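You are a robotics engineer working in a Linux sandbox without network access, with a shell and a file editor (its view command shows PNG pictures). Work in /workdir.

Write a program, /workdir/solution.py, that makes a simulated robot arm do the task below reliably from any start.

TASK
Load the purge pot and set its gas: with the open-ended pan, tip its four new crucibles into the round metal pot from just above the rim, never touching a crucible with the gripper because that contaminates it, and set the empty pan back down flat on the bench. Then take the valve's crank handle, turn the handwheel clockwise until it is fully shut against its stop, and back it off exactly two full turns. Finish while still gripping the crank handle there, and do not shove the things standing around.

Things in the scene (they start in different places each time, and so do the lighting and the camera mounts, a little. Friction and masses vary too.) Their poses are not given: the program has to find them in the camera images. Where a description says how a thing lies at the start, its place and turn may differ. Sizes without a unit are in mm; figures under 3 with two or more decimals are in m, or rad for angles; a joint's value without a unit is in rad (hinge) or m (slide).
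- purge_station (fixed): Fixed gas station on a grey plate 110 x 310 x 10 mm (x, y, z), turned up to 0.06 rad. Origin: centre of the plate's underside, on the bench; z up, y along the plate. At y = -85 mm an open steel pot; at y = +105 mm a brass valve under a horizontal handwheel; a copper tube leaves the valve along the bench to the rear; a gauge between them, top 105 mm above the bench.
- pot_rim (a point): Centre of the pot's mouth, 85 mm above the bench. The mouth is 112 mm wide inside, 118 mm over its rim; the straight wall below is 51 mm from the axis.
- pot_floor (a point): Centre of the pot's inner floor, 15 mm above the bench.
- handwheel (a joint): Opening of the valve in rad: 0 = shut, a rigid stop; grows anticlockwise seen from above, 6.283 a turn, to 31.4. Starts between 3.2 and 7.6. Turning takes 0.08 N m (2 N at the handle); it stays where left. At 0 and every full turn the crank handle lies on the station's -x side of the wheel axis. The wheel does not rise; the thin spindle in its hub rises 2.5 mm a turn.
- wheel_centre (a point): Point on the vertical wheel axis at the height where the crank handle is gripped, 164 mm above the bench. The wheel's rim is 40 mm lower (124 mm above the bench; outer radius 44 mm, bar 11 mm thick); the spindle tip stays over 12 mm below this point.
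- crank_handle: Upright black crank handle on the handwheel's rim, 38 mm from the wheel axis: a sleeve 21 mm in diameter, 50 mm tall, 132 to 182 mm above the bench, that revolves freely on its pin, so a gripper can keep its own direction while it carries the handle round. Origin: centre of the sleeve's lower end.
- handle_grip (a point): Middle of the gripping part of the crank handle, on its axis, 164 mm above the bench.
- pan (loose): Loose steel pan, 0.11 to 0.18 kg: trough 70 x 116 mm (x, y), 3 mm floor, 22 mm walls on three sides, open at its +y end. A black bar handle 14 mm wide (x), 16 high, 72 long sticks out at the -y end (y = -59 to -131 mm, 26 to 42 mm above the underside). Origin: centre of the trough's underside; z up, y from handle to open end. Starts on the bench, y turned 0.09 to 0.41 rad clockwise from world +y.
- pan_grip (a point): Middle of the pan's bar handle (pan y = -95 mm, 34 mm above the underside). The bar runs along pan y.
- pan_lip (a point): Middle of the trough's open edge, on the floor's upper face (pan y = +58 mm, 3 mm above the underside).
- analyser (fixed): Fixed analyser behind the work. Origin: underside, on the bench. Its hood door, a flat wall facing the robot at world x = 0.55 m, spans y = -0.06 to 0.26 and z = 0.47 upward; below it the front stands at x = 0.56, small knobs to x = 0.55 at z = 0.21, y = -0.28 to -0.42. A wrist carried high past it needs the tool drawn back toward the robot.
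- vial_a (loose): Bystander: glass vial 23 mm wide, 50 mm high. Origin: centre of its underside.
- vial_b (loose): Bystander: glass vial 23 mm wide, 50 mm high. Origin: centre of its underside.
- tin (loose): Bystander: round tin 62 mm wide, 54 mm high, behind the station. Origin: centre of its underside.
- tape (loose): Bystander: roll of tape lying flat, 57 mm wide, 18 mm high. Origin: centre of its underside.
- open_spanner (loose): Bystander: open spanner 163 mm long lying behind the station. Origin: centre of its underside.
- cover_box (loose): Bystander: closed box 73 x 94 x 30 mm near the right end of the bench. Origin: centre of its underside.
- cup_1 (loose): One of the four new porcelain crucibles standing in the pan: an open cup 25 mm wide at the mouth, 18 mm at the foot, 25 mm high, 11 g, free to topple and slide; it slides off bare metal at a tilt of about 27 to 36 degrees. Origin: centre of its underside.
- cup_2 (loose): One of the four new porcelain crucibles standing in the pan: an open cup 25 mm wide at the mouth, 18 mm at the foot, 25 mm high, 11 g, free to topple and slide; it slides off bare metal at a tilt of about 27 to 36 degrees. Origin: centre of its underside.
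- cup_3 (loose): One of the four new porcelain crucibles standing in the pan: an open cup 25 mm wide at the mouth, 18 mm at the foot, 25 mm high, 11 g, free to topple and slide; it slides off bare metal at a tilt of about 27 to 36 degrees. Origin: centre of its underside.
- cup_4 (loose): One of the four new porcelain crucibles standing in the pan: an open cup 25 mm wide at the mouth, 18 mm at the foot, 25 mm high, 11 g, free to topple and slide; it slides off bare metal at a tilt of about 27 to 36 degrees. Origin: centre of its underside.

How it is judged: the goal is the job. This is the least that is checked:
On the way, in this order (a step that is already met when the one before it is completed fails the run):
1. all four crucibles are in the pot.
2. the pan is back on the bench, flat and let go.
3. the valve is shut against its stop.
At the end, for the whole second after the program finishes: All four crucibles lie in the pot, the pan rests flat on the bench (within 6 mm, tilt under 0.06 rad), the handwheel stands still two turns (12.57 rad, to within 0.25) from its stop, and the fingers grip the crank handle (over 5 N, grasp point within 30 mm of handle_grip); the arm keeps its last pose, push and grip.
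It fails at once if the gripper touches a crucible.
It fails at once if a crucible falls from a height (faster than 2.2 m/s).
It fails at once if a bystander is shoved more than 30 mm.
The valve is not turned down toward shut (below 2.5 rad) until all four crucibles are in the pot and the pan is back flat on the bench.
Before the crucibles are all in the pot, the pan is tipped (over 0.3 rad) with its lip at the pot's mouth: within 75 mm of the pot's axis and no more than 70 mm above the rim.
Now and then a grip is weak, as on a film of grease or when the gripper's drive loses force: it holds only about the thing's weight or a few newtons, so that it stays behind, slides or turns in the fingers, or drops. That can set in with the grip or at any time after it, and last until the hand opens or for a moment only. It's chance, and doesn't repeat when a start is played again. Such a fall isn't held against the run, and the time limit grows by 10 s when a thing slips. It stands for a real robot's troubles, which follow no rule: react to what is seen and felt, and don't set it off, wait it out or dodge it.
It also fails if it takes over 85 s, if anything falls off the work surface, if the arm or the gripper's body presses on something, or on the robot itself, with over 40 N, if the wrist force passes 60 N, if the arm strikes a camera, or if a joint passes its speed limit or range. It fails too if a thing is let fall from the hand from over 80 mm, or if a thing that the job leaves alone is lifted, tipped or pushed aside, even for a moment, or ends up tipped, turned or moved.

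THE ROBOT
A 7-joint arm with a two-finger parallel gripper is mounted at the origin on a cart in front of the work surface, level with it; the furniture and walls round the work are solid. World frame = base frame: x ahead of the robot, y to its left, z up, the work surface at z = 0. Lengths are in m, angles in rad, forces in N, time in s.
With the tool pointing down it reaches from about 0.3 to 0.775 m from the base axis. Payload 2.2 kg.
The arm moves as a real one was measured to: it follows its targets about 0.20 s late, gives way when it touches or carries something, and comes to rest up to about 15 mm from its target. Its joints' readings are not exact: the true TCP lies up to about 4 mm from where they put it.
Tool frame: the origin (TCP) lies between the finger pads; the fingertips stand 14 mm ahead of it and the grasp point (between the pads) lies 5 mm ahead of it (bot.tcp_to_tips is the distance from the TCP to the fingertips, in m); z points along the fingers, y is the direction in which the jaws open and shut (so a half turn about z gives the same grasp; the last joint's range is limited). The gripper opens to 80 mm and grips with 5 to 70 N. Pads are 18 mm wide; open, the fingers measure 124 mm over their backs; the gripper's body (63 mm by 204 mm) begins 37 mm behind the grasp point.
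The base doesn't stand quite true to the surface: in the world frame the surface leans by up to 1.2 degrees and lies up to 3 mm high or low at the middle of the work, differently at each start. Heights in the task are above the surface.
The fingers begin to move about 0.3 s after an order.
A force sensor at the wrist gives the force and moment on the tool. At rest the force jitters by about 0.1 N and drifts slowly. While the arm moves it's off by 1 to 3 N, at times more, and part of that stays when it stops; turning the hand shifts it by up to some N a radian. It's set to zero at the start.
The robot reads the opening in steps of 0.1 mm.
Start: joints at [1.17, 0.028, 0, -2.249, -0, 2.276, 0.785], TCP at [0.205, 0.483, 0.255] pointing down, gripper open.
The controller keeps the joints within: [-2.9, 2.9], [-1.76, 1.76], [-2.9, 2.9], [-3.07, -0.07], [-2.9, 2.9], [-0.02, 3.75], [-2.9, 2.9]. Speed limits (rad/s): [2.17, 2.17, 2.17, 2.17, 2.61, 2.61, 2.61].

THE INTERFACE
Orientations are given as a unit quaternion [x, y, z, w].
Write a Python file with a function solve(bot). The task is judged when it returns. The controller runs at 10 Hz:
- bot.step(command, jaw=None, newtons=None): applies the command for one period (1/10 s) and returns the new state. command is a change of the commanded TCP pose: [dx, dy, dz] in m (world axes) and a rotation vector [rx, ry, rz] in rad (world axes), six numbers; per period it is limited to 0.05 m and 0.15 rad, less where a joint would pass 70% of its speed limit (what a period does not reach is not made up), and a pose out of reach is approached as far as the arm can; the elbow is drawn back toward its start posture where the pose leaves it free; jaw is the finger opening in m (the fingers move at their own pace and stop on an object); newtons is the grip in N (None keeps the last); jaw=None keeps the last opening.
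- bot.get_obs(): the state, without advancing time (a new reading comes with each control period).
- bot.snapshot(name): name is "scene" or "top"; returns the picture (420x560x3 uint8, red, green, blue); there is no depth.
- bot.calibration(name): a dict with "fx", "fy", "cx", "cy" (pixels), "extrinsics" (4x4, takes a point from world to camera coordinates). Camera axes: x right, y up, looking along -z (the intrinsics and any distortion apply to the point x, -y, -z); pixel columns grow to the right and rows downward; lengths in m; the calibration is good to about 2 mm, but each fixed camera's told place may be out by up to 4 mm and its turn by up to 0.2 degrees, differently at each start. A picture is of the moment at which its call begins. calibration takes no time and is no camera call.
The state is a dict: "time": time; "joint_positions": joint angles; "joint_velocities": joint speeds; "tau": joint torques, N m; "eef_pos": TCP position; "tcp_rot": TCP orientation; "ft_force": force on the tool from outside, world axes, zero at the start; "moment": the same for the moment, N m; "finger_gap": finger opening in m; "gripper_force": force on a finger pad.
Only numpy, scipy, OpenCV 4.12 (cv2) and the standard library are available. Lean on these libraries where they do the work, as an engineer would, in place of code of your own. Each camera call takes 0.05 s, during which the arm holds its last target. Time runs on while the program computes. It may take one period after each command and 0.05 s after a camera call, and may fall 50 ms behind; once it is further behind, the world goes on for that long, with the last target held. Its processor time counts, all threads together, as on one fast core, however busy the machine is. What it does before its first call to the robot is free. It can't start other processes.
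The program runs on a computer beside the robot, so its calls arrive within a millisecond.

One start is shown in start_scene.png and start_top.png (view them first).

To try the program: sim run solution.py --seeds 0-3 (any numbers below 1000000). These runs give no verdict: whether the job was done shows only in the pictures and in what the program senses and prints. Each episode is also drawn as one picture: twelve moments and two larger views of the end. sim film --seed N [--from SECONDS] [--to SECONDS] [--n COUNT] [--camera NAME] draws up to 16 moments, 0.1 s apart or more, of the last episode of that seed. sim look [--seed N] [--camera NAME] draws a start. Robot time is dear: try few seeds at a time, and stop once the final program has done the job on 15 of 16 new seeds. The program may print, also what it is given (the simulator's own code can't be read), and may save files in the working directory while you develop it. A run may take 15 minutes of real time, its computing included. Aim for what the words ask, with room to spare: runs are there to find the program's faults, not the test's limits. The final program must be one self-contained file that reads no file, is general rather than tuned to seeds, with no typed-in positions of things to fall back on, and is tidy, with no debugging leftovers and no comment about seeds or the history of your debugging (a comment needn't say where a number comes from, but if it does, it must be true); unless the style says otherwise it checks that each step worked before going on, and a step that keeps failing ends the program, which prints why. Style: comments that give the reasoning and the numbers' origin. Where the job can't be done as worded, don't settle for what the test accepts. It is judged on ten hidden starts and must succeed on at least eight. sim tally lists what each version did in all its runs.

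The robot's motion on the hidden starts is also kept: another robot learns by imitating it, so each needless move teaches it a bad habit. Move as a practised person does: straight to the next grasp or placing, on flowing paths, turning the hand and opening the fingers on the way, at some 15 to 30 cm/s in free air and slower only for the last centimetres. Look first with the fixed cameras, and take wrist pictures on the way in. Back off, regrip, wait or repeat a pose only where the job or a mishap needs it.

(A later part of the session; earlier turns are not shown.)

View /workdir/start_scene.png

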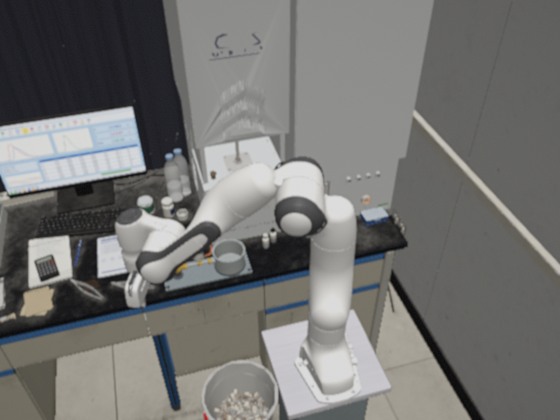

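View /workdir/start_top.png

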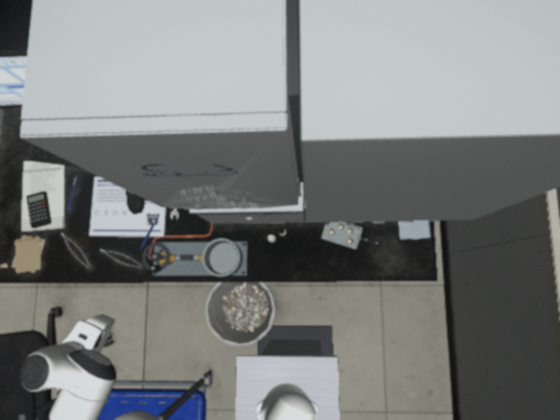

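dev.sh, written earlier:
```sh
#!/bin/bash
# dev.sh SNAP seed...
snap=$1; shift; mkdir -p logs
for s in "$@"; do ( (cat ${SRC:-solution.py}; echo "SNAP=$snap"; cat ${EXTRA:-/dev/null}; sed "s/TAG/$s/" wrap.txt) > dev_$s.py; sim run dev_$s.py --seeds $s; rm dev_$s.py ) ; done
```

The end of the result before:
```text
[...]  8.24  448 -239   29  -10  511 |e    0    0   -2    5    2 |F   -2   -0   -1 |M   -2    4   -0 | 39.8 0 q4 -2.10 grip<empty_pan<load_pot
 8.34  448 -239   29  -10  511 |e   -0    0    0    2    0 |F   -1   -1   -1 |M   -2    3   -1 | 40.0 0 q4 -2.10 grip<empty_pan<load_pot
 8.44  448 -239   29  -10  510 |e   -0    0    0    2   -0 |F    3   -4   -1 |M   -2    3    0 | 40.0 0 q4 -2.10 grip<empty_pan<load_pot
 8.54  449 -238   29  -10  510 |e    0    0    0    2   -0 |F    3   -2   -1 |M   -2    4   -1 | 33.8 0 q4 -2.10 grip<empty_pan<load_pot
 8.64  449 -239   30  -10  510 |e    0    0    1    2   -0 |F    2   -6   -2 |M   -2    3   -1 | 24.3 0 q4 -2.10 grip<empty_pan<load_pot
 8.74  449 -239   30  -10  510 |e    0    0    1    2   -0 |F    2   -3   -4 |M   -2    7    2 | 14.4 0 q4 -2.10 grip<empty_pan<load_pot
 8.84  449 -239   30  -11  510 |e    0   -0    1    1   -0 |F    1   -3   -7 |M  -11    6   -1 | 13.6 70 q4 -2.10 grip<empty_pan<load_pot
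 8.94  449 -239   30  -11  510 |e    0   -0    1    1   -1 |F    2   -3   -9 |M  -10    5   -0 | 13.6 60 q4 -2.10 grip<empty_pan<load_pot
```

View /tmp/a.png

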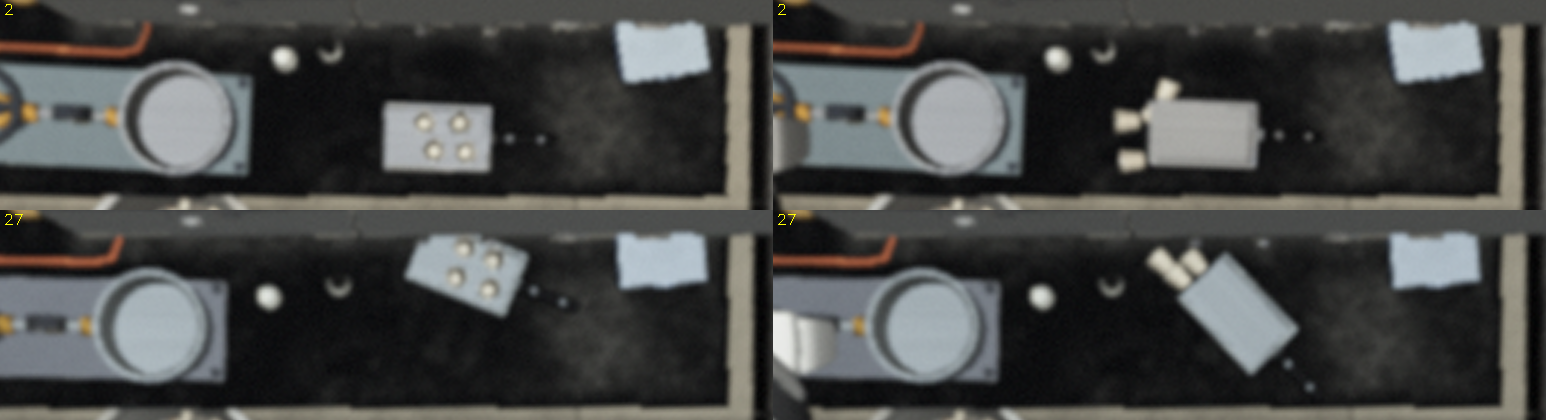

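```bash
cd /workdir; sim film --seed 2 --from 6.2 --to 8.4 --n 12 --camera top; python3 -c "
import cv2,glob,os,numpy as np
f=max(glob.glob('pics/part_*'),key=os.path.getmtime); a=cv2.imread(f); print(a.shape); h,w=a.shape[0]//3,a.shape[1]//4
t=[cv2.resize(a[i*h:(i+1)*h,j*w:(j+1)*w][int(.5*h):int(.72*h),int(.48*w):int(.72*w)],(400,275),interpolation=cv2.INTER_CUBIC) for i in range(3) for j in range(4)]
cv2.imwrite('/tmp/a.png',np.vstack([np.hstack(t[i*4:i*4+4]) for i in range(3)]))"
```

View /tmp/a.png

```text
picture: /workdir/pics/part_3_2.png
(675, 1200, 3)
```

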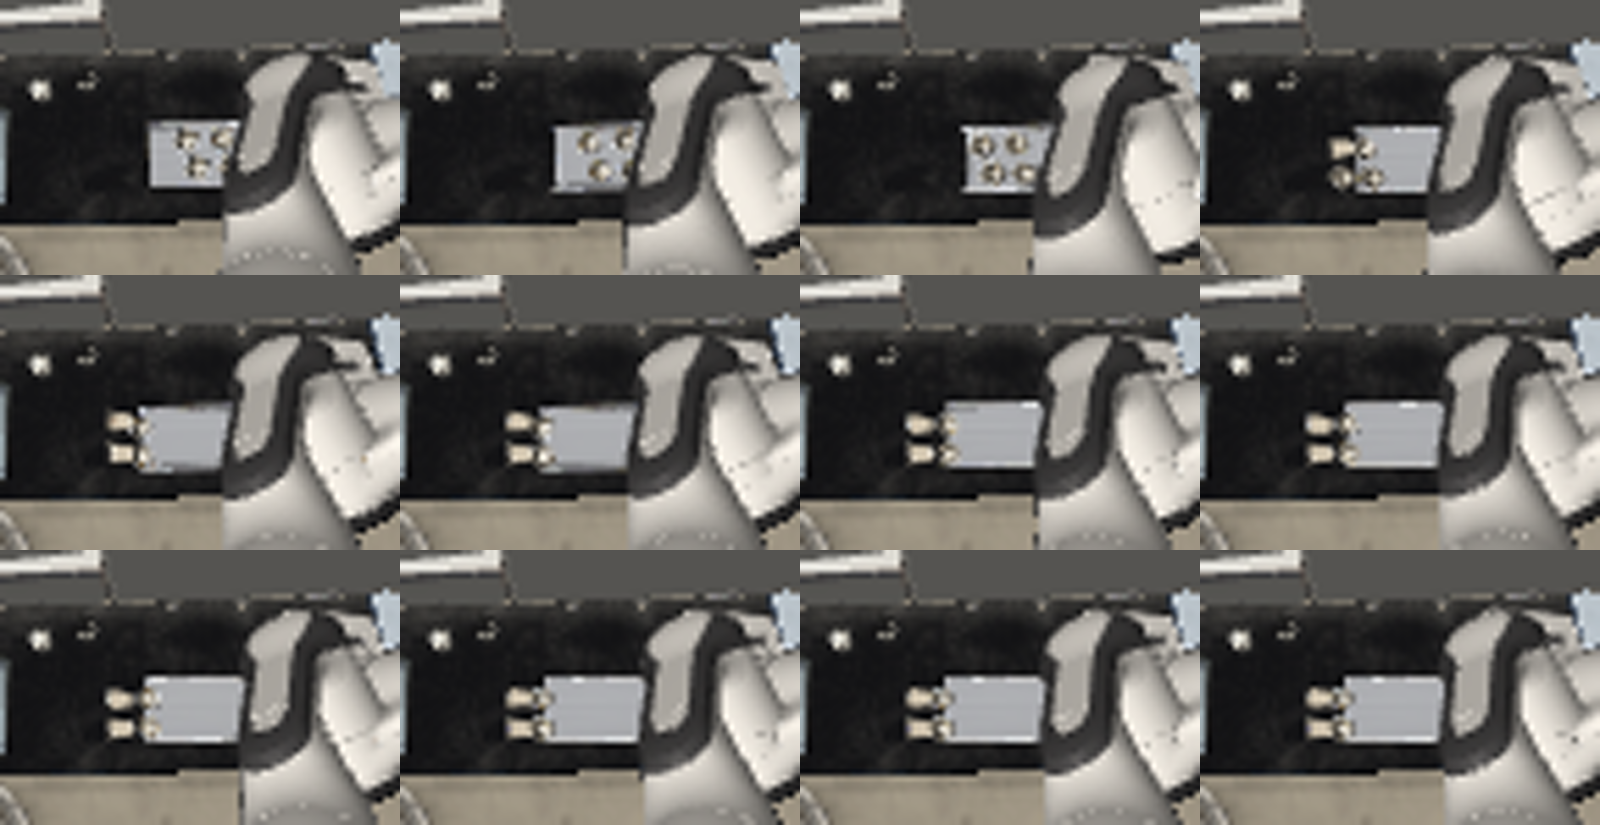

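```bash
cd /workdir && wc solution.py && cat -n solution.py | sed -n 1,520p
```

```bash
cd /workdir && cat -n solution.py | sed -n '520,$p'; cat dev.sh wrap.txt fA.txt fB.txt fC.txt
```

```text
  840  5080 39340 solution.py
     1	"""Tip four crucibles from the pan into the purge pot, then set the valve two turns open.
     2	
     3	A hand pose is (x, y, z, yaw, lean): the grasp point, the heading of the hand, and how far the
     4	wrist leans back about the jaw axis. At yaw 0 the jaws open along world x and "back" is world -y,
     5	so a hand on the pan's handle has the pan's own yaw. Metres, radians and newtons throughout.
     6	"""
     7	from collections import deque
     8	
     9	import cv2
    10	import numpy as np
    11	from scipy.spatial.transform import Rotation
    12	
    13	# Sizes from the task description.
    14	POT_RIM = np.array([0, -0.085, 0.085])      # station frame
    15	WHEEL_AXIS = np.array([0, 0.105, 0])        # station frame
    16	CRANK_RADIUS = 0.038
    17	CRANK_WIDTH = 0.021
    18	BAR_WIDTH = 0.014
    19	PAN_LIP = np.array([0, 0.058, 0.003])       # pan frame
    20	TCP_TO_GRASP = 0.005
    21	
    22	# The analyser's front is given as x = 0.56. The hand plans to stay short of it by more than the
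    23	# 4 mm error of the joint readings. Both cameras show it meeting the bench at x = 0.57.
    24	FRONT = 0.560
    25	HAND_LIMIT = FRONT - 0.007
    26	FRONT_FOOT = 0.570
    27	
    28	# Leaning back 0.5 rad keeps the wrist off the analyser at the crank, and leaves it nearly upright
    29	# when the pan is tipped. The palm then still clears the tail of the pan's handle by 9 mm.
    30	LEAN = 0.5
    31	PAN_GRIP = np.array([0, -0.085, 0.034])     # a little ahead of the bar's middle, for less leverage
    32	PAN_PIVOT = np.array([0, 0.010, 0])         # what the pan turns about when its handle is pulled aside
    33	CRANK_GRIP_Z = 0.166
    34	FULL_TILT = 0.80                            # the crucibles slide by 36 degrees = 0.63 rad
    35	
    36	FREE = 0.25                                 # speeds, m/s
    37	LOADED = 0.22
    38	NEAR = 0.07
    39	ATTEMPTS = 3
    40	
    41	
    42	class Failure(Exception):
    43	    """A step that cannot be completed; the message says why."""
    44	
    45	
    46	def rot_z(angle):
    47	    return Rotation.from_euler("z", angle).as_matrix()
    48	
    49	
    50	def wrap(angle):
    51	    return (angle + np.pi) % (2 * np.pi) - np.pi
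    52	
    53	
    54	def on_bench(place, points):
    55	    """World position of points given in the frame of a thing that lies at place = (x, y, yaw)."""
    56	    return np.asarray(points) @ rot_z(place[2]).T + [place[0], place[1], 0]
    57	
    58	
    59	# ---------------------------------------------------------------------------------------- seeing
    60	
    61	def side(start, end, normal, step=0.004):
    62	    """Points along a straight edge, each with its outward normal."""
    63	    points = np.linspace(start, end, int(np.linalg.norm(np.subtract(end, start)) / step) + 1)
    64	    return np.hstack([points, np.tile(normal, (len(points), 1))])
    65	
    66	
    67	def rim(first, last):
    68	    """The same along the outside of the pot's rim."""
    69	    bearing = np.arange(first, last, 0.07)
    70	    normals = np.stack([np.cos(bearing), np.sin(bearing), 0 * bearing], 1)
    71	    return np.hstack([POT_RIM + 0.059 * normals, normals])
    72	
    73	
    74	# Stretches of outline that the top camera sees bright against the dark bench.
    75	STATION_EDGES = np.vstack([
    76	    side((-0.055, -0.04, 0.01), (-0.055, 0.12, 0.01), (-1, 0, 0)),
    77	    side((0.055, -0.02, 0.01), (0.055, 0.10, 0.01), (1, 0, 0)),
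    78	    side((-0.05, -0.155, 0.01), (0.05, -0.155, 0.01), (0, -1, 0), step=0.002),
    79	    rim(-0.4, 0.4), rim(2.7, 3.5)])
    80	PAN_EDGES = np.vstack([
    81	    side((-0.035, -0.052, 0.022), (-0.035, 0.052, 0.022), (-1, 0, 0)),
    82	    side((0.035, -0.052, 0.022), (0.035, 0.052, 0.022), (1, 0, 0)),
    83	    side((-0.03, 0.058, 0.003), (0.03, 0.058, 0.003), (0, 1, 0)),
    84	    side((-0.03, -0.058, 0.022), (-0.012, -0.058, 0.022), (0, -1, 0), step=0.002),
    85	    side((0.012, -0.058, 0.022), (0.03, -0.058, 0.022), (0, -1, 0), step=0.002)])
    86	# Two bright rivets on the black handle (measured in the top pictures) tell the pan from the box.
    87	PAN_RIVETS = np.array([[0, -0.078, 0.042], [0, -0.112, 0.042]])
    88	CELL = 0.002                                # spacing of the samples when areas are measured
    89	CRUCIBLE_AREA = 0.0005                      # from above, standing or lying: about 25 x 20 mm
    90	CREAM = 0.08                                # least extra warmth that counts as porcelain
    91	
    92	
    93	def grid(xs, ys, z):
    94	    x, y = np.meshgrid(xs, ys, indexing="ij")
    95	    return np.stack([x, y, np.full_like(x, z)], -1)
    96	
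    97	
    98	class View:
    99	    """One picture of the top camera, read at world points."""
   100	
   101	    def __init__(self, bot):
   102	        self.lens = bot.calibration("top")
   103	        self.rgb = bot.snapshot("top").astype(np.float32)
   104	        self.grey = self.rgb.mean(2)
   105	
   106	    def at(self, points, colour=False):
   107	        extrinsics = np.asarray(self.lens["extrinsics"])
   108	        seen = points @ extrinsics[:3, :3].T + extrinsics[:3, 3]
   109	        column = self.lens["cx"] - self.lens["fx"] * seen[..., 0] / seen[..., 2]
   110	        row = self.lens["cy"] + self.lens["fy"] * seen[..., 1] / seen[..., 2]
   111	        return cv2.remap(self.rgb if colour else self.grey, column.astype(np.float32),
   112	                         row.astype(np.float32), cv2.INTER_CUBIC).clip(0, 255)
   113	
   114	    def candidates(self, edges, yaws, y_range, count, spots=()):
   115	        """The best rough places for an outline and its bright spots, by correlation."""
   116	        cell = 0.003                                    # about one pixel on the bench
   117	        xs, ys = np.arange(0.25, 0.72, cell), np.arange(*y_range, cell)
   118	        # In the logarithm a contrast counts alike in bright and in dim light.
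   119	        plan = np.log(self.at(grid(xs, ys, 0.015)) + 20)
   120	        plan[xs > FRONT_FOOT - cell] = plan[(xs > 0.4) & (xs < 0.55)].mean()
   121	        ring = np.array([[1, 0, 0], [-1, 0, 0], [0, 1, 0], [0, -1, 0]]) * 0.009
   122	        taps = [(edges[:, :3] - 0.005 * edges[:, 3:], 1), (edges[:, :3] + 0.005 * edges[:, 3:], -1)]
   123	        for spot in spots:
   124	            taps += [(spot[None], 0.4), (spot + ring, -0.4)]
   125	        scores = []
   126	        for yaw in yaws:
   127	            cells = [np.rint((points @ rot_z(yaw).T)[:, :2] / cell).astype(int) for points, _ in taps]
   128	            half = np.abs(np.vstack(cells)).max(0)
   129	            kernel = np.zeros(2 * half + 1, np.float32)
   130	            for index, (_, weight) in zip(cells, taps):
   131	                np.add.at(kernel, tuple((index + half).T), weight / len(index))
   132	            scores.append(cv2.filter2D(plan, -1, kernel))
   133	        scores = np.array(scores)
   134	        scores[:, (xs < 0.39) | (xs > 0.60)] = -np.inf  # off the bench's free strip
   135	        places = []
   136	        for _ in range(count):
   137	            turn, i, j = np.unravel_index(scores.argmax(), scores.shape)
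   138	            places.append(np.array([xs[i], ys[j], yaws[turn]]))
   139	            scores[:, :, abs(ys - ys[j]) < 0.04] = -np.inf
   140	        return places
   141	
   142	    def fit(self, edges, place):
   143	        """Refine a place on the picture's edges. Also returns the share of the outline that agrees."""
   144	        across = np.arange(-0.008, 0.0081, 0.0005)
   145	        place = np.array(place)
   146	        for _ in range(3):
   147	            points, normals = on_bench(place, edges[:, :3]), edges[:, 3:] @ rot_z(place[2]).T
   148	            shown = points[:, 0] < FRONT_FOOT - 0.012
   149	            if shown.mean() < 0.25:
   150	                return place, 0.0
   151	            points, normals = points[shown], normals[shown]
   152	            fall = -np.gradient(self.at(points[:, None] + across[:, None] * normals[:, None]), axis=1)
   153	            sharp = fall.max(1) > 1.0
   154	            peak = np.maximum(fall - 0.5 * fall.max(1, keepdims=True), 0) + 1e-9
   155	            offset = peak @ across / peak.sum(1)
   156	            arm = points[:, :2] - place[:2]
   157	            turning = arm[:, 0] * normals[:, 1] - arm[:, 1] * normals[:, 0]
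   158	            # Blur makes a bright thing look wider all round; the last unknown takes that up.
   159	            design = np.column_stack([normals[:, :2], turning, np.ones(len(arm))])
   160	            weight = 1.0 * sharp
   161	            for _ in range(5):
   162	                rows = np.vstack([design * weight[:, None], [0, 0, 0, 1]])
   163	                change = np.linalg.lstsq(rows, np.append(offset * weight, 0.0015), rcond=None)[0]
   164	                miss = offset - design @ change
   165	                weight = sharp / np.hypot(1, miss / 0.001)
   166	            place += change[:3]
   167	        return place, np.mean(sharp & (abs(miss) < 0.0015))
   168	
   169	    def spot_contrast(self, spot):
   170	        """How much brighter a point is than the darker parts of a ring 9 mm round it."""
   171	        bearing = np.arange(8) * np.pi / 4
   172	        ring = 0.009 * np.stack([np.cos(bearing), np.sin(bearing), 0 * bearing], 1)
   173	        levels = self.at(spot + np.vstack([np.zeros(3), ring])[None])[0]
   174	        return levels[0] - np.sort(levels[1:])[1]
   175	
   176	
   177	def find_station(view):
   178	    rough, = view.candidates(STATION_EDGES, np.arange(-0.12, 0.13, 0.03), (-0.2, 0.6), 1)
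   179	    place, agreement = view.fit(STATION_EDGES, rough)
   180	    if agreement < 0.6:
   181	        raise Failure("the purge station is not to be seen")
   182	    return place
   183	
   184	
   185	def find_pan(view, station):
   186	    """The pan lying on the bench to the right of the station."""
   187	    # First with its open end towards the pot; only a dropped pan can lie any other way.
   188	    for yaws in (np.arange(-1.3, 0.6, 0.06), np.arange(0.6, 5.0, 0.06)):
   189	        best, best_agreement = None, 0.7
   190	        for rough in view.candidates(PAN_EDGES, yaws, (-0.6, station[1] - 0.1), 3, PAN_RIVETS):
   191	            place, agreement = view.fit(PAN_EDGES, rough)
   192	            riveted = max(view.spot_contrast(spot) for spot in on_bench(place, PAN_RIVETS)) > 20
   193	            if riveted and agreement > best_agreement:
   194	                best, best_agreement = place, agreement
   195	        if best is not None:
   196	            return np.append(best[:2], wrap(best[2]))
   197	    raise Failure("the pan is not to be seen lying flat on the bench")
   198	
   199	
   200	def warmth(view, points):
   201	    """Red over blue, as a logarithm: the cream porcelain stands out from steel in any light."""
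   202	    rgb = view.at(points, colour=True) + 10
   203	    return cv2.GaussianBlur(np.log(rgb[..., 0] / rgb[..., 2]), (0, 0), 1.5)
   204	
   205	
   206	def crucibles_in_pan(view, pan):
   207	    """Cream area on the pan's floor, in crucibles."""
   208	    floor = on_bench(pan, grid(np.arange(-0.028, 0.029, CELL), np.arange(-0.05, 0.051, CELL), 0.015))
   209	    tint = warmth(view, floor)[floor[..., 0] < FRONT_FOOT - 0.012]
   210	    return np.sum(tint > np.percentile(tint, 25) + CREAM) * CELL ** 2 / CRUCIBLE_AREA
   211	
   212	
   213	def crucibles_in_pot(view, empty, station):
   214	    """Cream area that has appeared in the pot's mouth since the picture of it empty, in crucibles."""
   215	    across = np.arange(-0.052, 0.053, CELL)
   216	    disc = grid(across, across, 0.0)
   217	    mouth = on_bench(station, POT_RIM) + disc
   218	    change = (warmth(view, mouth) - warmth(empty, mouth))[np.linalg.norm(disc, axis=2) < 0.052]
   219	    return np.sum(change > np.percentile(change, 25) + CREAM) * CELL ** 2 / CRUCIBLE_AREA
   220	
   221	
   222	def crucible_on_bench(view, before, station, pan):
   223	    """Whether a new bright thing of a crucible's size lies between the pot and the bench's end."""
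   224	    strip = grid(np.arange(0.39, 0.56, CELL), np.arange(-0.46, station[1] - 0.15, CELL), 0.012)
   225	    in_pan = (strip - on_bench(pan, [0, -0.037, 0])) @ rot_z(pan[2])
   226	    new = (view.at(strip) - before.at(strip) > 50) & np.any(abs(in_pan[..., :2]) > [0.045, 0.105], axis=2)
   227	    areas = cv2.connectedComponentsWithStats(new.astype(np.uint8))[2][1:, cv2.CC_STAT_AREA] * CELL ** 2
   228	    return np.any((areas > 0.5 * CRUCIBLE_AREA) & (areas < 4 * CRUCIBLE_AREA))
   229	
   230	
   231	def lip_error(view, lip):
   232	    """How far ahead of where it should be the pan's open edge shows, or None if it does not show."""
   233	    along = np.arange(-0.03, 0.016, 0.001)
   234	    patch = lip[:3] + grid(np.arange(-0.028, 0.029, 0.004), along, 0.0) @ rot_z(lip[3]).T
   235	    fall = -np.gradient(np.median(view.at(patch), axis=0))
   236	    peak = np.maximum(fall - 0.6 * fall.max(), 0)
   237	    return peak @ along / peak.sum() if fall.max() > 3 else None
   238	
   239	
   240	def find_crank(view, axis):
   241	    """Bearing of the crank handle from the wheel's axis: a bright cap on a black sleeve."""
   242	    bearing = np.arange(0, 2 * np.pi, 0.02)
   243	    feet = axis + CRANK_RADIUS * np.stack([np.cos(bearing), np.sin(bearing), 0 * bearing], 1)
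   244	    sleeve = view.at(feet[:, None] + grid([-0.004, 0, 0.004], [0.0], 0.14)[:, 0]).mean(1)
   245	    cap = view.at(feet[:, None] + [0, 0, 0.184])[:, 0]
   246	    score = np.log(cap + 10) - 2 * np.log(sleeve + 10)
   247	    best = score.argmax()
   248	    if score[best] - score[abs(wrap(bearing - bearing[best])) > 0.6].max() < 0.5:
   249	        raise Failure("the crank handle is not to be seen")
   250	    return bearing[best]
   251	
   252	
   253	# ---------------------------------------------------------------------------------------- moving
   254	
   255	TOOL_DOWN = Rotation.from_euler("ZX", [np.pi / 2, np.pi])
   256	METRIC = np.array([1, 1, 1, 0.25, 0.25])    # a radian of turning counts as 0.25 m of travel
   257	
   258	
   259	def heading(pose):
   260	    return Rotation.from_euler("ZX", pose[3:5])
   261	
   262	
   263	def raised(pose, height):
   264	    return pose + [0, 0, height, 0, 0]
   265	
   266	
   267	def reach(pose):
   268	    """Largest world x of the gripper's body and of the wrist above it."""
   269	    along_x = abs(heading(pose).as_matrix()[0])
   270	    back = heading(pose).as_matrix()[0, 2]
   271	    body = 0.102 * along_x[0] + 0.0315 * along_x[1] + max(0.037 * back, 0.10 * back)
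   272	    wrist = 0.045 + max(0.10 * back, 0.30 * back)
   273	    return pose[0] + max(body, wrist)
   274	
   275	
   276	def timed_path(start, legs, acceleration=0.6):
   277	    """Poses 0.1 s apart from rest to rest. A leg is (end pose, speed, rounding of the corner there)."""
   278	    corners = np.array([start] + [leg[0] for leg in legs]) * METRIC
   279	    steps = np.diff(corners, axis=0)
   280	    lengths = np.linalg.norm(steps, axis=1) + 1e-9
   281	    points, limits = [corners[0]], [0.0]
   282	    s = np.linspace(0, 1, 41)[1:, None]
   283	    for i, (_, speed, rounding) in enumerate(legs):
   284	        corner, entry = corners[i + 1], points[-1]
   285	        leave, next_speed = corner, speed
   286	        cut = 0.0
   287	        if i + 1 < len(legs):
   288	            cut = min(rounding, np.linalg.norm(corner - entry))
   289	            leave = corner + steps[i + 1] * min(rounding / lengths[i + 1], 0.8)
   290	            next_speed = legs[i + 1][1]
   291	        bend = corner - steps[i] * cut / lengths[i]
   292	        points += [*(entry + s * (bend - entry)),
   293	                   *((1 - s) ** 2 * bend + 2 * s * (1 - s) * corner + s ** 2 * leave)]
   294	        limits += [speed] * len(s) + list(speed + s[:, 0] * (next_speed - speed))
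   295	    points, limits = np.array(points), np.array(limits)
   296	    apart = np.append(True, np.linalg.norm(np.diff(points, axis=0), axis=1) > 1e-7)
   297	    points, limits = points[apart], limits[apart]
   298	    if len(points) < 3:
   299	        return points[-1:] / METRIC
   300	    gaps = np.linalg.norm(np.diff(points, axis=0), axis=1)
   301	    tangents = np.diff(points, axis=0) / gaps[:, None]
   302	    curvature = np.linalg.norm(np.diff(tangents, axis=0), axis=1) / gaps[1:] + 1e-9
   303	    limits[1:-1] = np.minimum(limits[1:-1], np.sqrt(acceleration / curvature))
   304	    limits[-1] = 0.0
   305	    for i in range(1, len(points)):
   306	        limits[i] = min(limits[i], np.sqrt(limits[i - 1] ** 2 + 2 * acceleration * gaps[i - 1]))
   307	    for i in range(len(points) - 2, -1, -1):
   308	        limits[i] = min(limits[i], np.sqrt(limits[i + 1] ** 2 + 2 * acceleration * gaps[i]))
   309	    times = np.append(0, np.cumsum(2 * gaps / (limits[1:] + limits[:-1])))
   310	    ticks = np.linspace(0, times[-1], int(np.ceil(times[-1] / 0.1)) + 1)[1:]
   311	    return np.column_stack([np.interp(ticks, times, column) for column in points.T]) / METRIC
   312	
   313	
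   314	class Arm:
   315	    """Follows hand poses, trimming out the several millimetres that joint friction leaves."""
   316	
   317	    def __init__(self, bot):
   318	        self.bot = bot
   319	        self.read(bot.get_obs())
   320	        self.target = self.pose.copy()
   321	        self.recent = deque([self.target] * 3, maxlen=3)
   322	        self.sent = self.state["eef_pos"], Rotation.from_quat(self.state["tcp_rot"])
   323	        self.trim = np.zeros(6)
   324	        self.error = np.zeros(6)
   325	        self.closing_load = 0.0             # what load() added up to while the fingers last closed
   326	        self.released_at = None             # where the hand was when it last let go
   327	
   328	    def read(self, state):
   329	        self.state = state
   330	        tool = Rotation.from_quat(state["tcp_rot"])
   331	        self.turn = tool * TOOL_DOWN.inv()
   332	        fingers = tool.apply([0, 0, 1])
   333	        self.pose = np.append(state["eef_pos"] + TCP_TO_GRASP * fingers, self.turn.as_euler("ZXY")[:2])
   334	        self.force = np.asarray(state["ft_force"])
   335	        # The moment reading includes the hand's own weight: 1.53 N m if it were held out level
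   336	        # (fitted to moves with the hand empty).
   337	        self.moment = state["moment"] - np.cross([0, 0, 1.53], fingers)
   338	        self.gap = state["finger_gap"]
   339	
   340	    def step(self, pose, jaw=None, newtons=None, servo=True):
   341	        """One period. With servo off the arm is left to give way to what it touches."""
   342	        correction = self.trim + (0.4 * self.error if servo else 0)
   343	        tool = Rotation.from_rotvec(correction[3:]) * heading(pose) * TOOL_DOWN
   344	        tcp = pose[:3] + correction[:3] - TCP_TO_GRASP * tool.apply([0, 0, 1])
   345	        command = np.append(tcp - self.sent[0], (tool * self.sent[1].inv()).as_rotvec())
   346	        self.read(self.bot.step(command, jaw, newtons))
   347	        self.sent, self.target = (tcp, tool), np.array(pose)
   348	        self.recent.append(self.target)
   349	        due = self.recent[0]                            # the arm runs two periods late
   350	        self.error = np.append(due[:3] - self.pose[:3], (heading(due) * self.turn.inv()).as_rotvec())
   351	        if servo:
   352	            self.trim += 0.2 * self.error
   353	
   354	    def follow(self, poses, jaw=None, until=None):
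   355	        """Run through poses; stops early and returns True as soon as until() holds."""
   356	        for pose in poses:
   357	            self.step(pose, jaw)
   358	            if until and until():
   359	                self.halt()
   360	                return True
   361	        return False
   362	
   363	    def move(self, legs, jaw=None, until=None):
   364	        return self.follow(timed_path(self.target, legs), jaw, until)
   365	
   366	    def halt(self):
   367	        """Make the present pose the target, so that the arm stops pushing on."""
   368	        self.target = self.pose.copy()
   369	        self.recent.extend([self.target] * 3)
   370	
   371	    def knocked(self):
   372	        """Well beyond the 3 N that the force reading strays by in motion."""
   373	        return np.linalg.norm(self.force) > 9
   374	
   375	    def load(self):
   376	        """Moment about the jaw axis, positive for a weight held out ahead of the wrist."""
   377	        return -self.turn.inv().apply(self.moment)[0]
   378	
   379	    def spans(self, width):
   380	        return abs(self.gap - width) < 0.0035
   381	
   382	    def holds(self, width):
   383	        return self.spans(width) and self.state["gripper_force"] > 10
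   384	
   385	    def grip(self, width, newtons):
   386	        """Close the fingers; True if they stop on something of the given width."""
   387	        unloaded, self.closing_load = self.load(), 0.0
   388	        for count in range(16):
   389	            before = self.gap
   390	            self.step(self.target, 0.0, newtons, servo=self.gap > width + 0.006)
   391	            self.closing_load += self.load() - unloaded
   392	            if abs(self.gap - before) < 0.0005 and (self.holds(width) or count > 11):
   393	                break
   394	        return self.spans(width)
   395	
   396	    def release(self, width, opening):
   397	        """Open the fingers and wait only until they have left the thing."""
   398	        for _ in range(10):
   399	            if self.spans(width):
   400	                self.released_at = self.pose
   401	            self.step(self.target, opening, servo=False)
   402	            if self.gap > width + 0.004:
   403	                return
   404	        raise Failure("the fingers do not open")
   405	
   406	
   407	# --------------------------------------------------------------------------------------- the pan
   408	
   409	def pan_grasp(pan):
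   410	    return np.append(on_bench(pan, PAN_GRIP), [pan[2], LEAN])
   411	
   412	
   413	def swung(pan, angle):
   414	    """Where the pan lies once its handle has been pulled towards the robot through an angle."""
   415	    yaw = pan[2] - angle
   416	    return np.append((on_bench(pan, PAN_PIVOT) - rot_z(yaw) @ PAN_PIVOT)[:2], yaw)
   417	
   418	
   419	def swing_needed(pan, limit):
   420	    for angle in np.arange(0, 1.4, 0.01):
   421	        if reach(pan_grasp(swung(pan, angle))) <= limit:
   422	            return angle
   423	    raise Failure("the pan lies too far back to be gripped clear of the analyser")
   424	
   425	
   426	def approach(arm, legs, jaw):
   427	    """Sweep over the bench and come in along the given legs; False if the hand meets something."""
   428	    first = legs[0][0]
   429	    if arm.target[1] - first[1] > 0.45:
   430	        # From the far side of the station. Passing above the crank handle, upright and well out
   431	        # from the base, keeps the shoulder from swinging round.
   432	        over = np.array([0.44, 0.4 * first[1] + 0.6 * arm.target[1], 0.23, min(-0.4, 0.6 * first[3]), 0])
   433	        legs = [(over, FREE, 0.2)] + legs
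   434	    return not arm.move(legs, jaw, arm.knocked)
   435	
   436	
   437	def hook_pose(pan, stand_off, height):
   438	    """Shut fingertips behind the handle, the hand turned just far enough to clear the analyser."""
   439	    point = on_bench(pan, [stand_off, PAN_GRIP[1], height])
   440	    # The leaning fingertips reach 12 mm beyond the grasp point.
   441	    point[0] = min(point[0], FRONT_FOOT - 0.012)
   442	    for yaw in np.arange(pan[2], -np.pi / 2, -0.02):
   443	        pose = np.append(point, [yaw, LEAN])
   444	        if reach(pose) <= HAND_LIMIT - 0.005:
   445	            return pose
   446	    return np.append(point, [-np.pi / 2, LEAN])
   447	
   448	
   449	def draw_out(arm, pan):
   450	    """Swing the handle away from the analyser with the fingertips; returns where the pan then lies."""
   451	    angle = swing_needed(pan, HAND_LIMIT - 0.005)
   452	    drawn = swung(pan, angle)
   453	    # Rising during the pull keeps the leaning fingers from pressing the handle down, which would
   454	    # make the pan spin on its heel.
   455	    behind = hook_pose(pan, 0.038, 0.035)
   456	    middle = hook_pose(swung(pan, angle / 3), 0.026, 0.043)
   457	    end = hook_pose(drawn, 0.025, 0.045)
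   458	    middle[3] = min(middle[3], (2 * behind[3] + end[3]) / 3)
   459	    # Gauges stand out of the analyser's front from about 60 mm up: come in beneath them.
   460	    above = raised(behind, 0.06)
   461	    above[0] = min(above[0], 0.535)
   462	    if not approach(arm, [(above, FREE, 0.03), (raised(behind, 0.028), 0.12, 0.008), (behind, NEAR, 0)], 0.0):
   463	        return None
   464	    pull = [(middle, 0.15, 0.02), (end, 0.15, 0.004), (raised(end, 0.03), 0.12, 0)]
   465	    if arm.move(pull, until=arm.knocked):
   466	        return None
   467	    # The fingers also drag the pan backwards, by about 14 mm a radian (seen in the top pictures).
   468	    return np.append(on_bench(drawn, [0, -0.014 * angle, 0])[:2], drawn[2])
   469	
   470	
   471	def take_pan(arm, pan):
   472	    """Grip the handle; True if the fingers are on it."""
   473	    if not -1.5 < pan[2] < 0.8:
   474	        raise Failure("the pan lies turned too far round to be gripped")
   475	    grasp = pan_grasp(swung(pan, swing_needed(pan, HAND_LIMIT)))
   476	    # The far finger draws the handle in as it closes. Of the 33 mm between the bar and a fully
   477	    # open finger, 12 are kept for errors; a handle further back has to be drawn out first.
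   478	    offset = np.linalg.norm(grasp[:2] - pan_grasp(pan)[:2])
   479	    above = raised(grasp, 0.06)
   480	    if offset > 0.021:
   481	        pan = draw_out(arm, pan)
   482	        if pan is None:
   483	            return False
   484	        grasp, offset = pan_grasp(pan), 0.0
   485	        above = raised(grasp, 0.038)
   486	    opening = min(0.05 + 2 * offset, 0.08)
   487	    if not approach(arm, [(above, FREE, 0.035), (grasp, NEAR, 0)], opening):
   488	        return False
   489	    # The pads square the pan up over the last millimetres: gently, or the crucibles are thrown about.
   490	    for gap in [0.024] * round((opening - 0.024) / 0.01) + [0.021, 0.019, 0.017, 0.015]:
   491	        arm.step(grasp, gap)
   492	    return arm.grip(BAR_WIDTH, 70)
   493	
   494	
   495	def lip_offset(pose):
   496	    """From the grasp point to the pan's lip, for a pan that was level when it was gripped."""
   497	    return np.append(heading(pose - [0, 0, 0, 0, LEAN]).apply(PAN_LIP - PAN_GRIP), [0, 0])
   498	
   499	
   500	def move_lip(arm, legs, until=None):
   501	    """Like Arm.move, but the positions in the legs are those of the pan's lip."""
   502	    path = timed_path(arm.target + lip_offset(arm.target), legs)
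   503	    return arm.follow((lip - lip_offset(lip) for lip in path), until=until)
   504	
   505	
   506	def clear_of_analyser(hand):
   507	    """The hand's pose drawn towards the robot until hand and pan are 15 mm from the analyser."""
   508	    outline = on_bench([hand[0], hand[1], hand[3]], PAN_EDGES[:, :3] - PAN_GRIP)
   509	    return hand - [max(0, max(outline[:, 0].max(), reach(hand)) - (FRONT - 0.015)), 0, 0, 0, 0]
   510	
   511	
   512	def lifting_legs(arm):
   513	    """Up above the 50 mm vials, lip a little high so that the crucibles stay back."""
   514	    free = clear_of_analyser(arm.pose)
   515	    lip = free + lip_offset(free)
   516	    # The first centimetres are slow, so that a slip is caught before the crucibles can slide.
   517	    if arm.pose[0] - free[0] > 0.012:
   518	        legs = [(raised(lip, 0.015), 0.12, 0.01), (raised(lip, 0.045), 0.08, 0.005)]
   519	    else:
   520	        legs = [(raised(lip, 0.04), 0.08, 0.005)]
```

```text
   520	        legs = [(raised(lip, 0.04), 0.08, 0.005)]
   521	    return legs + [(lip + [0, 0, 0.11, 0, 0.12], 0.18, 0.035)]
   522	
   523	
   524	class LiftWatch:
   525	    """Tells whether the pan comes up with the hand, by the wrist's load and by its lip."""
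   526	
   527	    def __init__(self, arm):
   528	        self.arm = arm
   529	        self.bench = arm.pose[2]
   530	        self.sightings = []                 # (hand's height, lip error)
   531	        self.lip_drawn_back()
   532	
   533	    def lip_drawn_back(self):
   534	        """Compares two looks 25 mm of rise apart. A lip left on the bench draws back 8 mm in that."""
   535	        hand = self.arm.pose
   536	        lip = hand + lip_offset(hand)
   537	        due = not self.sightings or (len(self.sightings) == 1 and hand[2] > self.sightings[0][0] + 0.025)
   538	        if not due or lip[0] > FRONT_FOOT - 0.02:
   539	            return False
   540	        self.sightings.append((hand[2], lip_error(View(self.arm.bot), lip)))
   541	        errors = [error for _, error in self.sightings if error is not None]
   542	        print("DBG lip", np.round(errors, 4), round(hand[2] - self.bench, 3), round(self.arm.load(), 2))
   543	        return len(errors) == 2 and errors[0] - errors[1] > 0.004
   544	
   545	    def slipping(self):
   546	        # Lifted level, the lightest pan loads the wrist with 0.28 N m; with its lip left on the
   547	        # bench, with about half that. Higher up, speeding and slowing blur the difference.
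   548	        rising = 0.008 < self.arm.pose[2] - self.bench < 0.05
   549	        return (not self.arm.holds(BAR_WIDTH) or (rising and self.arm.load() < 0.19)
   550	                or self.lip_drawn_back())
   551	
   552	
   553	def pouring_lip(pot, height, tilt):
   554	    """The lip 25 mm short of the pot's axis: its corners are inside the mouth, with room ahead.
   555	
   556	    The pan comes in as nearly along the bench as leaves the tipped hand clear of the analyser.
   557	    """
   558	    def lip(yaw, height, tilt):
   559	        return np.append(pot + rot_z(yaw) @ [0, -0.025, height], [yaw, LEAN - tilt])
   560	
   561	    for yaw in np.arange(-0.3, -1.2, -0.05):
   562	        tipped = lip(yaw, 0.01, FULL_TILT)
   563	        if reach(tipped - lip_offset(tipped)) < HAND_LIMIT - 0.008:
   564	            break
   565	    return lip(yaw, height, tilt)
   566	
   567	
   568	def pour(arm, pot):
   569	    """Lift the pan, carry it over and empty it; False if it slips before it is over the pot."""
   570	    watch = LiftWatch(arm)
   571	
   572	    def over_pot():
   573	        return np.linalg.norm((arm.pose + lip_offset(arm.pose))[:2] - pot[:2]) < 0.05
   574	
   575	    # Quickly to just short of the tilt at which the crucibles slide, then slowly through it.
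   576	    legs = lifting_legs(arm) + [(pouring_lip(pot, 0.042, -0.03), LOADED, 0.03),
   577	                                (pouring_lip(pot, 0.015, 0.42), 0.18, 0.01),
   578	                                (pouring_lip(pot, 0.010, FULL_TILT), 0.08, 0)]
   579	    if move_lip(arm, legs, lambda: not arm.spans(BAR_WIDTH) if over_pot() else watch.slipping()):
   580	        return False
   581	    arm.follow([arm.target] * 5)                        # the last crucible's slide and fall
   582	    return True
   583	
   584	
   585	def set_down(arm, spot, legs=()):
   586	    """Stand the pan at the spot, after any given legs, and let go; False if it falls first."""
   587	    lip = spot + lip_offset(spot)
   588	    legs = list(legs)
   589	    if legs or arm.pose[2] > spot[2] + 0.06:
   590	        legs += [(raised(lip, 0.11), FREE, 0.035), (raised(lip, 0.025), 0.18, 0.005)]
   591	
   592	    def down():
   593	        # A lip that has drooped touches first; going on down then levels the pan in the fingers.
   594	        standing = arm.pose[2] < spot[2] + 0.005 and arm.load() < 0.05
   595	        return standing or arm.knocked() or not arm.spans(BAR_WIDTH)
   596	
   597	    move_lip(arm, legs + [(raised(lip, -0.015), 0.04, 0)], down)
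   598	    if not arm.spans(BAR_WIDTH):
   599	        return False
   600	    if arm.pose[2] > spot[2] + 0.03:
   601	        raise Failure("the pan has caught on something on its way down")
   602	    arm.release(BAR_WIDTH, 0.04)
   603	    return True
   604	
   605	
   606	def empty_pan(arm, pot, spot):
   607	    """From a grip on the loaded pan to the empty pan standing at the spot; False after a mishap."""
   608	    for _ in range(ATTEMPTS):
   609	        if pour(arm, pot):
   610	            return set_down(arm, spot, [(pouring_lip(pot, 0.035, 0.25), FREE, 0.05)])
   611	        print("The pan is not firmly held.")
   612	        # Hardly lifted, it goes straight back down; otherwise back to the spot, which is known free.
   613	        place = spot.copy()
   614	        if arm.pose[2] < spot[2] + 0.06:
   615	            place[:2] = arm.pose[:2]
   616	        if not (arm.spans(BAR_WIDTH) and set_down(arm, place)):
   617	            return False
   618	        arm.move([(place, NEAR, 0)])
   619	        if not arm.grip(BAR_WIDTH, 70):
   620	            return False
   621	    return False
   622	
   623	
   624	def on_plate(pan, station):
   625	    outline = (on_bench(pan, PAN_EDGES[:, :3]) - on_bench(station, [0, 0, 0])) @ rot_z(station[2])
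   626	    return np.any(np.all(abs(outline[:, :2]) < [0.055, 0.155], axis=1))
   627	
   628	
   629	def load_pot(arm, valve, station, start_view):
   630	    """Ends with the load checked and the open fingers round the crank handle."""
   631	    pot = on_bench(station, POT_RIM)
   632	    pan, loaded, spot = find_pan(start_view, station), True, None
   633	    for _ in range(ATTEMPTS):
   634	        done = take_pan(arm, pan)
   635	        if done:
   636	            spot = clear_of_analyser(arm.pose) if spot is None else spot
   637	            done = empty_pan(arm, pot, spot) if loaded else set_down(arm, spot, lifting_legs(arm))
   638	        if not done:
   639	            print("The pan is not in hand; looking for it again.")
   640	            if arm.spans(BAR_WIDTH):
   641	                arm.release(BAR_WIDTH, 0.04)
   642	        # At the crank the arm hides neither pan nor pot from the top camera.
   643	        valve.cross_over(onto_handle=done)
   644	        view = View(arm.bot)
   645	        pan = find_pan(view, station)
   646	        print("DBG", np.round(pan, 3), crucibles_in_pan(view, pan), crucibles_in_pot(view, start_view, station), arm.state["time"])
   647	        if crucible_on_bench(view, start_view, station, pan):
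   648	            raise Failure("a crucible has fallen on the bench, and the gripper must not touch it")
   649	        loaded = crucibles_in_pan(view, pan) > 0.3
   650	        if not loaded and not on_plate(pan, station):
   651	            # Heaped crucibles hide one another, so four may show as little more than two.
   652	            if crucibles_in_pot(view, start_view, station) < 1.5:
   653	                raise Failure("the pan is empty, but the crucibles are not in the pot")
   654	            if done:
   655	                valve.correct(arm.released_at, pan)
   656	            else:
   657	                valve.come_down()
   658	            return
   659	        if done:
   660	            arm.move([(raised(arm.target, 0.07), 0.15, 0)])
   661	    raise Failure("the pan could not be emptied and put back")
   662	
   663	
   664	# ------------------------------------------------------------------------------------- the valve
   665	
   666	def radial(bearing):
   667	    return np.array([np.cos(bearing), np.sin(bearing), 0])
   668	
   669	
   670	class Valve:
   671	    """Carries the crank handle round. Bearings are about the wheel's axis and count whole turns."""
   672	
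   673	    OPENING = 0.055
   674	
   675	    def __init__(self, arm, station, view):
   676	        self.arm = arm
   677	        self.axis = on_bench(station, WHEEL_AXIS)
   678	        self.shut = station[2] + np.pi      # where the stop should be, until it has been felt
   679	        self.stop_felt = False
   680	        self.bearing = self.shut + 5.4      # the middle of the 3.2 to 7.6 rad it starts in
   681	        self.look(view)
   682	        # The handle fixes the hand's place, so no margin for tracking is needed at the analyser.
   683	        self.lean = next(lean for lean in np.arange(0.15, 1.0, 0.05)
   684	                         if reach(self.hand(self.axis + [CRANK_RADIUS, 0, 0], lean)) < FRONT)
   685	        # About 10 cm/s at the handle; less with a leaning wrist, which is stiffer.
   686	        self.top_rate = 0.26 - 0.2 * (self.lean - 0.15)
   687	        self.shift = 0.0                    # from the camera's x to the arm's
   688	        self.centre = None                  # of the circle that the gripping hand describes
   689	        self.no_load = np.zeros(3)
   690	        self.give = np.zeros(3)
   691	        self.rate = 0.0                     # measured turn per period
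   692	
   693	    @staticmethod
   694	    def hand(point, lean):
   695	        """The jaws open along y, so that the hand's narrow side faces the analyser."""
   696	        return np.array([point[0], point[1], CRANK_GRIP_Z, -np.pi / 2, lean])
   697	
   698	    def look(self, view):
   699	        self.bearing += wrap(find_crank(view, self.axis) - self.bearing)
   700	
   701	    def grasp(self):
   702	        return self.hand(self.axis + [self.shift, 0, 0] + CRANK_RADIUS * radial(self.bearing), self.lean)
   703	
   704	    def correct(self, hand, pan):
   705	        """Take out the camera's error in x, where the 18 mm pads leave little room.
   706	
   707	        The fingers left the pan's handle centred on the hand, so any sideways gap between the two
   708	        is that error. It is not quite the same at the crank, hence only most of it is applied.
   709	        """
   710	        sideways = radial(pan[2])
   711	        self.shift = 0.8 * np.clip((hand - pan_grasp(pan))[:3] @ sideways, -0.009, 0.009) * sideways[0]
   712	        self.arm.target = self.grasp()
   713	        print("DBG shift", self.shift)
   714	
   715	    def descent(self):
   716	        grasp = self.grasp()
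   717	        return [(grasp + [-0.012, 0, 0.06, 0, 0], 0.2, 0.035), (grasp, NEAR, 0)]
   718	
   719	    def cross_over(self, onto_handle):
   720	        """From the pan's side of the bench to just short of the crank, or right onto its handle."""
   721	        arm = self.arm
   722	        clear = arm.target + [-0.02, 0, 0, 0, -0.1]
   723	        clear[2] = max(0.135, arm.target[2] + 0.02)
   724	        # Nearly upright and well out from the base until the end, for the shoulder's sake.
   725	        near = self.descent()[0][0] + [0, -0.08, 0.005, 0.2, -0.7 * self.lean]
   726	        near[0] = min(self.axis[0], 0.48)
   727	        legs = [(clear, 0.2, 0.06), (near, 0.24, 0.06)] + (self.descent() if onto_handle else [])
   728	        if arm.move(legs, self.OPENING, lambda: arm.pose[2] > 0.1 and arm.knocked()):
   729	            raise Failure("the hand met something on its way to the crank")
   730	
   731	    def come_down(self):
   732	        if self.arm.move(self.descent(), self.OPENING, self.arm.knocked):
   733	            raise Failure("the hand met something on its way onto the crank handle")
   734	
   735	    def close(self):
   736	        arm = self.arm
   737	        self.no_load = arm.force
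   738	        if not arm.grip(CRANK_WIDTH, 50):
   739	            # Squeezed out past the pads' edge, the handle pushed the fingers away from its side.
   740	            self.shift += 0.006 * np.sign(arm.closing_load)
   741	            return False
   742	        if self.centre is None:
   743	            self.centre = arm.pose[:3] - CRANK_RADIUS * radial(self.bearing)
   744	        self.give, self.rate = np.zeros(3), 0.0
   745	        return True
   746	
   747	    def let_go(self):
   748	        """Open the fingers; if the handle has left them, draw back, find it and come round it again."""
   749	        arm = self.arm
   750	        between_fingers = arm.spans(CRANK_WIDTH)
   751	        arm.halt()
   752	        arm.release(CRANK_WIDTH, 0.035 if between_fingers else self.OPENING)
   753	        if not between_fingers:
   754	            aside = raised(self.hand(self.axis - [0.12, 0, 0], 0.15), 0.06)
   755	            arm.move([(raised(arm.target, 0.06), 0.15, 0.025), (aside, FREE, 0)])
   756	            arm.follow([aside] * 2)
   757	            self.look(View(arm.bot))
   758	            self.come_down()
   759	
   760	    def drive(self, aim, rate):
   761	        """One period of heading for a bearing at a rate per period; returns the tangential force."""
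   762	        arm = self.arm
   763	        # The target lies on the circle where the hand will be when it takes effect. Any further
   764	        # lead goes along the tangent, as a chord would only strain against the wheel's spindle.
   765	        soon = self.bearing + 2.5 * rate
   766	        lead = np.clip(CRANK_RADIUS * (aim - soon), -0.03, 0.03)
   767	        point = self.centre + CRANK_RADIUS * radial(soon) + lead * radial(soon + np.pi / 2) + self.give
   768	        arm.step(np.append(point, [-np.pi / 2, self.lean]), servo=False)
   769	        offset = arm.pose[:3] - self.centre
   770	        self.rate = wrap(np.arctan2(offset[1], offset[0]) - self.bearing)
   771	        self.bearing += self.rate
   772	        force, tangent = arm.force - self.no_load, radial(self.bearing + np.pi / 2)
   773	        if np.linalg.norm(force) > 35:
   774	            raise Failure("the crank resists with more than 35 N")
   775	        # Yield to every force that does not turn the wheel (the arm is some 2000 N/m stiff).
   776	        self.give = 0.9 * self.give + 0.0002 * (force - (force @ tangent) * tangent)
   777	        return force @ tangent
   778	
   779	    def wind_shut(self):
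   780	        """Turn clockwise until the stop is felt; False if the grip is lost first."""
   781	        aim, rate, stalled = self.bearing, 0.0, 0
   782	        for _ in range(120):
   783	            left = max(0, self.bearing - 2.5 * rate - self.shut)
   784	            rate = min(rate + 0.06, self.top_rate, 0.07 + 0.2 * left)
   785	            aim = max(aim - rate, self.bearing - 1.3)
   786	            resistance = self.drive(aim, np.clip(self.rate, -rate, 0))
   787	            if not self.arm.holds(CRANK_WIDTH):
   788	                return False
   789	            # Turning takes 2 N; three times that without progress, where the stop belongs, is the stop.
   790	            blocked = resistance > 6 and self.rate > -0.015 and abs(self.bearing - self.shut) < 0.5
   791	            stalled = stalled + 1 if blocked else 0
   792	            if stalled == 3:
   793	                print("DBG stop", self.bearing - self.shut, resistance)
   794	                self.shut, self.stop_felt = self.bearing, True
   795	                return True
   796	        raise Failure("the valve's stop was not reached")
   797	
   798	    def back_off(self):
   799	        """Turn to two full turns from the stop and come to rest there; False if the grip is lost."""
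   800	        # The hand ends where it felt the stop, so errors in the circle's centre cancel.
   801	        goal = self.shut + 4 * np.pi
   802	        aim, rate, still = self.bearing, 0.0, 0
   803	        for _ in range(150):
   804	            left = goal - self.bearing - 2 * self.rate
   805	            if abs(left) > 0.05:
   806	                rate = np.clip(0.25 * left + 0.03 * np.sign(left), -0.1, min(rate + 0.06, self.top_rate))
   807	                aim = min(aim + rate, self.bearing + 1.3)
   808	            else:
   809	                rate = 0.0
   810	                aim += 0.12 * (self.bearing - aim)      # ease the push, so that the wheel cannot creep
   811	            self.drive(aim, np.clip(self.rate, 0, max(rate, 0)))
   812	            if not self.arm.holds(CRANK_WIDTH):
   813	                return False
   814	            still = still + 1 if abs(left) <= 0.05 and abs(self.rate) < 0.006 else 0
   815	            if still == 3:
   816	                print("DBG end", self.bearing - goal)
   817	                return True
   818	        raise Failure("the handwheel does not come to rest two turns from its stop")
   819	
   820	    def set(self):
   821	        for _ in range(ATTEMPTS + 1):
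   822	            if self.close() and (self.stop_felt or self.wind_shut()) and self.back_off():
   823	                return
   824	            print("The crank handle is not firmly held; taking it again.")
   825	            self.let_go()
   826	        raise Failure("the crank handle could not be held")
   827	
   828	
   829	def solve(bot):
   830	    try:
   831	        view = View(bot)
   832	        station = find_station(view)
   833	        arm = Arm(bot)
   834	        valve = Valve(arm, station, view)
   835	        load_pot(arm, valve, station, view)
   836	        valve.set()
   837	    except Failure as reason:
   838	        print("Stopped:", reason)
   839	    else:
   840	        print("The pot is loaded and the valve stands two turns open.")
#!/bin/bash
# dev.sh SNAP seed...
snap=$1; shift; mkdir -p logs
for s in "$@"; do ( (cat ${SRC:-solution.py}; echo "SNAP=$snap"; cat ${EXTRA:-/dev/null}; sed "s/TAG/$s/" wrap.txt) > dev_$s.py; sim run dev_$s.py --seeds $s; rm dev_$s.py ) ; done

_solve = solve
def solve(bot):
    import pickle, sys, traceback
    log=[]; pics=[]
    class P:
        tcp_to_tips=bot.tcp_to_tips
        def calibration(s,n): return bot.calibration(n)
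        def get_obs(s): return bot.get_obs()
        def snapshot(s,n):
            im=bot.snapshot(n); pics.append((len(log),n,im,bot.calibration(n))); return im
        def step(s,c,jaw=None,newtons=None):
            f=sys._getframe(1); names=[]; pose=f.f_locals['pose']
            while f: names.append(f.f_code.co_name); f=f.f_back
            o=globals()['FAULT'](bot,c,jaw,newtons,names) if 'FAULT' in globals() else bot.step(c,jaw,newtons)
            log.append((o,np.array(pose),jaw,'<'.join(n for n in names[1:5] if n not in('follow','solve'))))
            if SNAP and len(log)%SNAP==0: s.snapshot('top')
            return o
    try: _solve(P())
    except Exception: print(traceback.format_exc())
    pickle.dump((log,pics),open('logs/TAG.pkl','wb'))

class F:
    def __init__(s,where,after,fake,opened=0): s.where,s.after,s.fake,s.opened=where,after,fake,opened; s.n=0; s.state=0; s.N=50; s.k=0
    def act(s,c,jaw,N,names):
        if s.where in names: s.n+=1
        if s.state==0 and s.n>s.after: s.state=1; print('FAULT on',s.where)
        if s.state==1 and jaw is not None and jaw>.025: s.state=2
        if s.state==1 and s.opened:
            s.k+=1
            if s.k>s.opened: s.state=2; return 0.,N,False
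            return .04,N,True
        return (jaw,5,s.fake) if s.state==1 else (jaw,N,False)
def FAULT(bot,c,jaw,N,names):
    fake=False
    for f in FS:
        jaw,N,k=f.act(c,jaw,N,names); fake|=k
    o=dict(bot.step(c,jaw,N))
    if fake and o['gripper_force']>1: o['gripper_force']=50
    if any(f.opened and f.state==1 and f.where!='set_down' for f in FS): o['gripper_force']=50; o['finger_gap']=.0202
    return o
FS=[F('grip',0,True),F('back_off',12,True,8)]

class F:
    def __init__(s,where,after,fake,opened=0): s.where,s.after,s.fake,s.opened=where,after,fake,opened; s.n=0; s.state=0; s.N=50; s.k=0
    def act(s,c,jaw,N,names):
        if s.where in names: s.n+=1
        if s.state==0 and s.n>s.after: s.state=1; print('FAULT on',s.where)
        if s.state==1 and jaw is not None and jaw>.025: s.state=2
        if s.state==1 and s.opened:
            s.k+=1
            if s.k>s.opened: s.state=2; return 0.,N,False
            return .04,N,True
        return (jaw,5,s.fake) if s.state==1 else (jaw,N,False)
def FAULT(bot,c,jaw,N,names):
    fake=False
    for f in FS:
        jaw,N,k=f.act(c,jaw,N,names); fake|=k
    o=dict(bot.step(c,jaw,N))
    if fake and o['gripper_force']>1: o['gripper_force']=50
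    if any(f.opened and f.state==1 and f.where!='set_down' for f in FS): o['gripper_force']=50; o['finger_gap']=.0202
    return o
FS=[F('pour',16,False),F('wind_shut',8,False)]

class F:
    def __init__(s,where,after,fake,opened=0): s.where,s.after,s.fake,s.opened=where,after,fake,opened; s.n=0; s.state=0; s.N=50; s.k=0
    def act(s,c,jaw,N,names):
        if s.where in names: s.n+=1
        if s.state==0 and s.n>s.after: s.state=1; print('FAULT on',s.where)
        if s.state==1 and jaw is not None and jaw>.025: s.state=2
        if s.state==1 and s.opened:
            s.k+=1
            if s.k>s.opened: s.state=2; return 0.,N,False
            return .04,N,True
        return (jaw,5,s.fake) if s.state==1 else (jaw,N,False)
def FAULT(bot,c,jaw,N,names):
    fake=False
    for f in FS:
        jaw,N,k=f.act(c,jaw,N,names); fake|=k
    o=dict(bot.step(c,jaw,N))
    if fake and o['gripper_force']>1: o['gripper_force']=50
    if any(f.opened and f.state==1 and f.where!='set_down' for f in FS): o['gripper_force']=50; o['finger_gap']=.0202
    return o
FS=[F('pour',34,True)]
_c=Valve.correct
def _k(s,h,p):
    _c(s,h,p); s.shift+=.014; s.arm.target=s.grasp()
Valve.correct=_k
```

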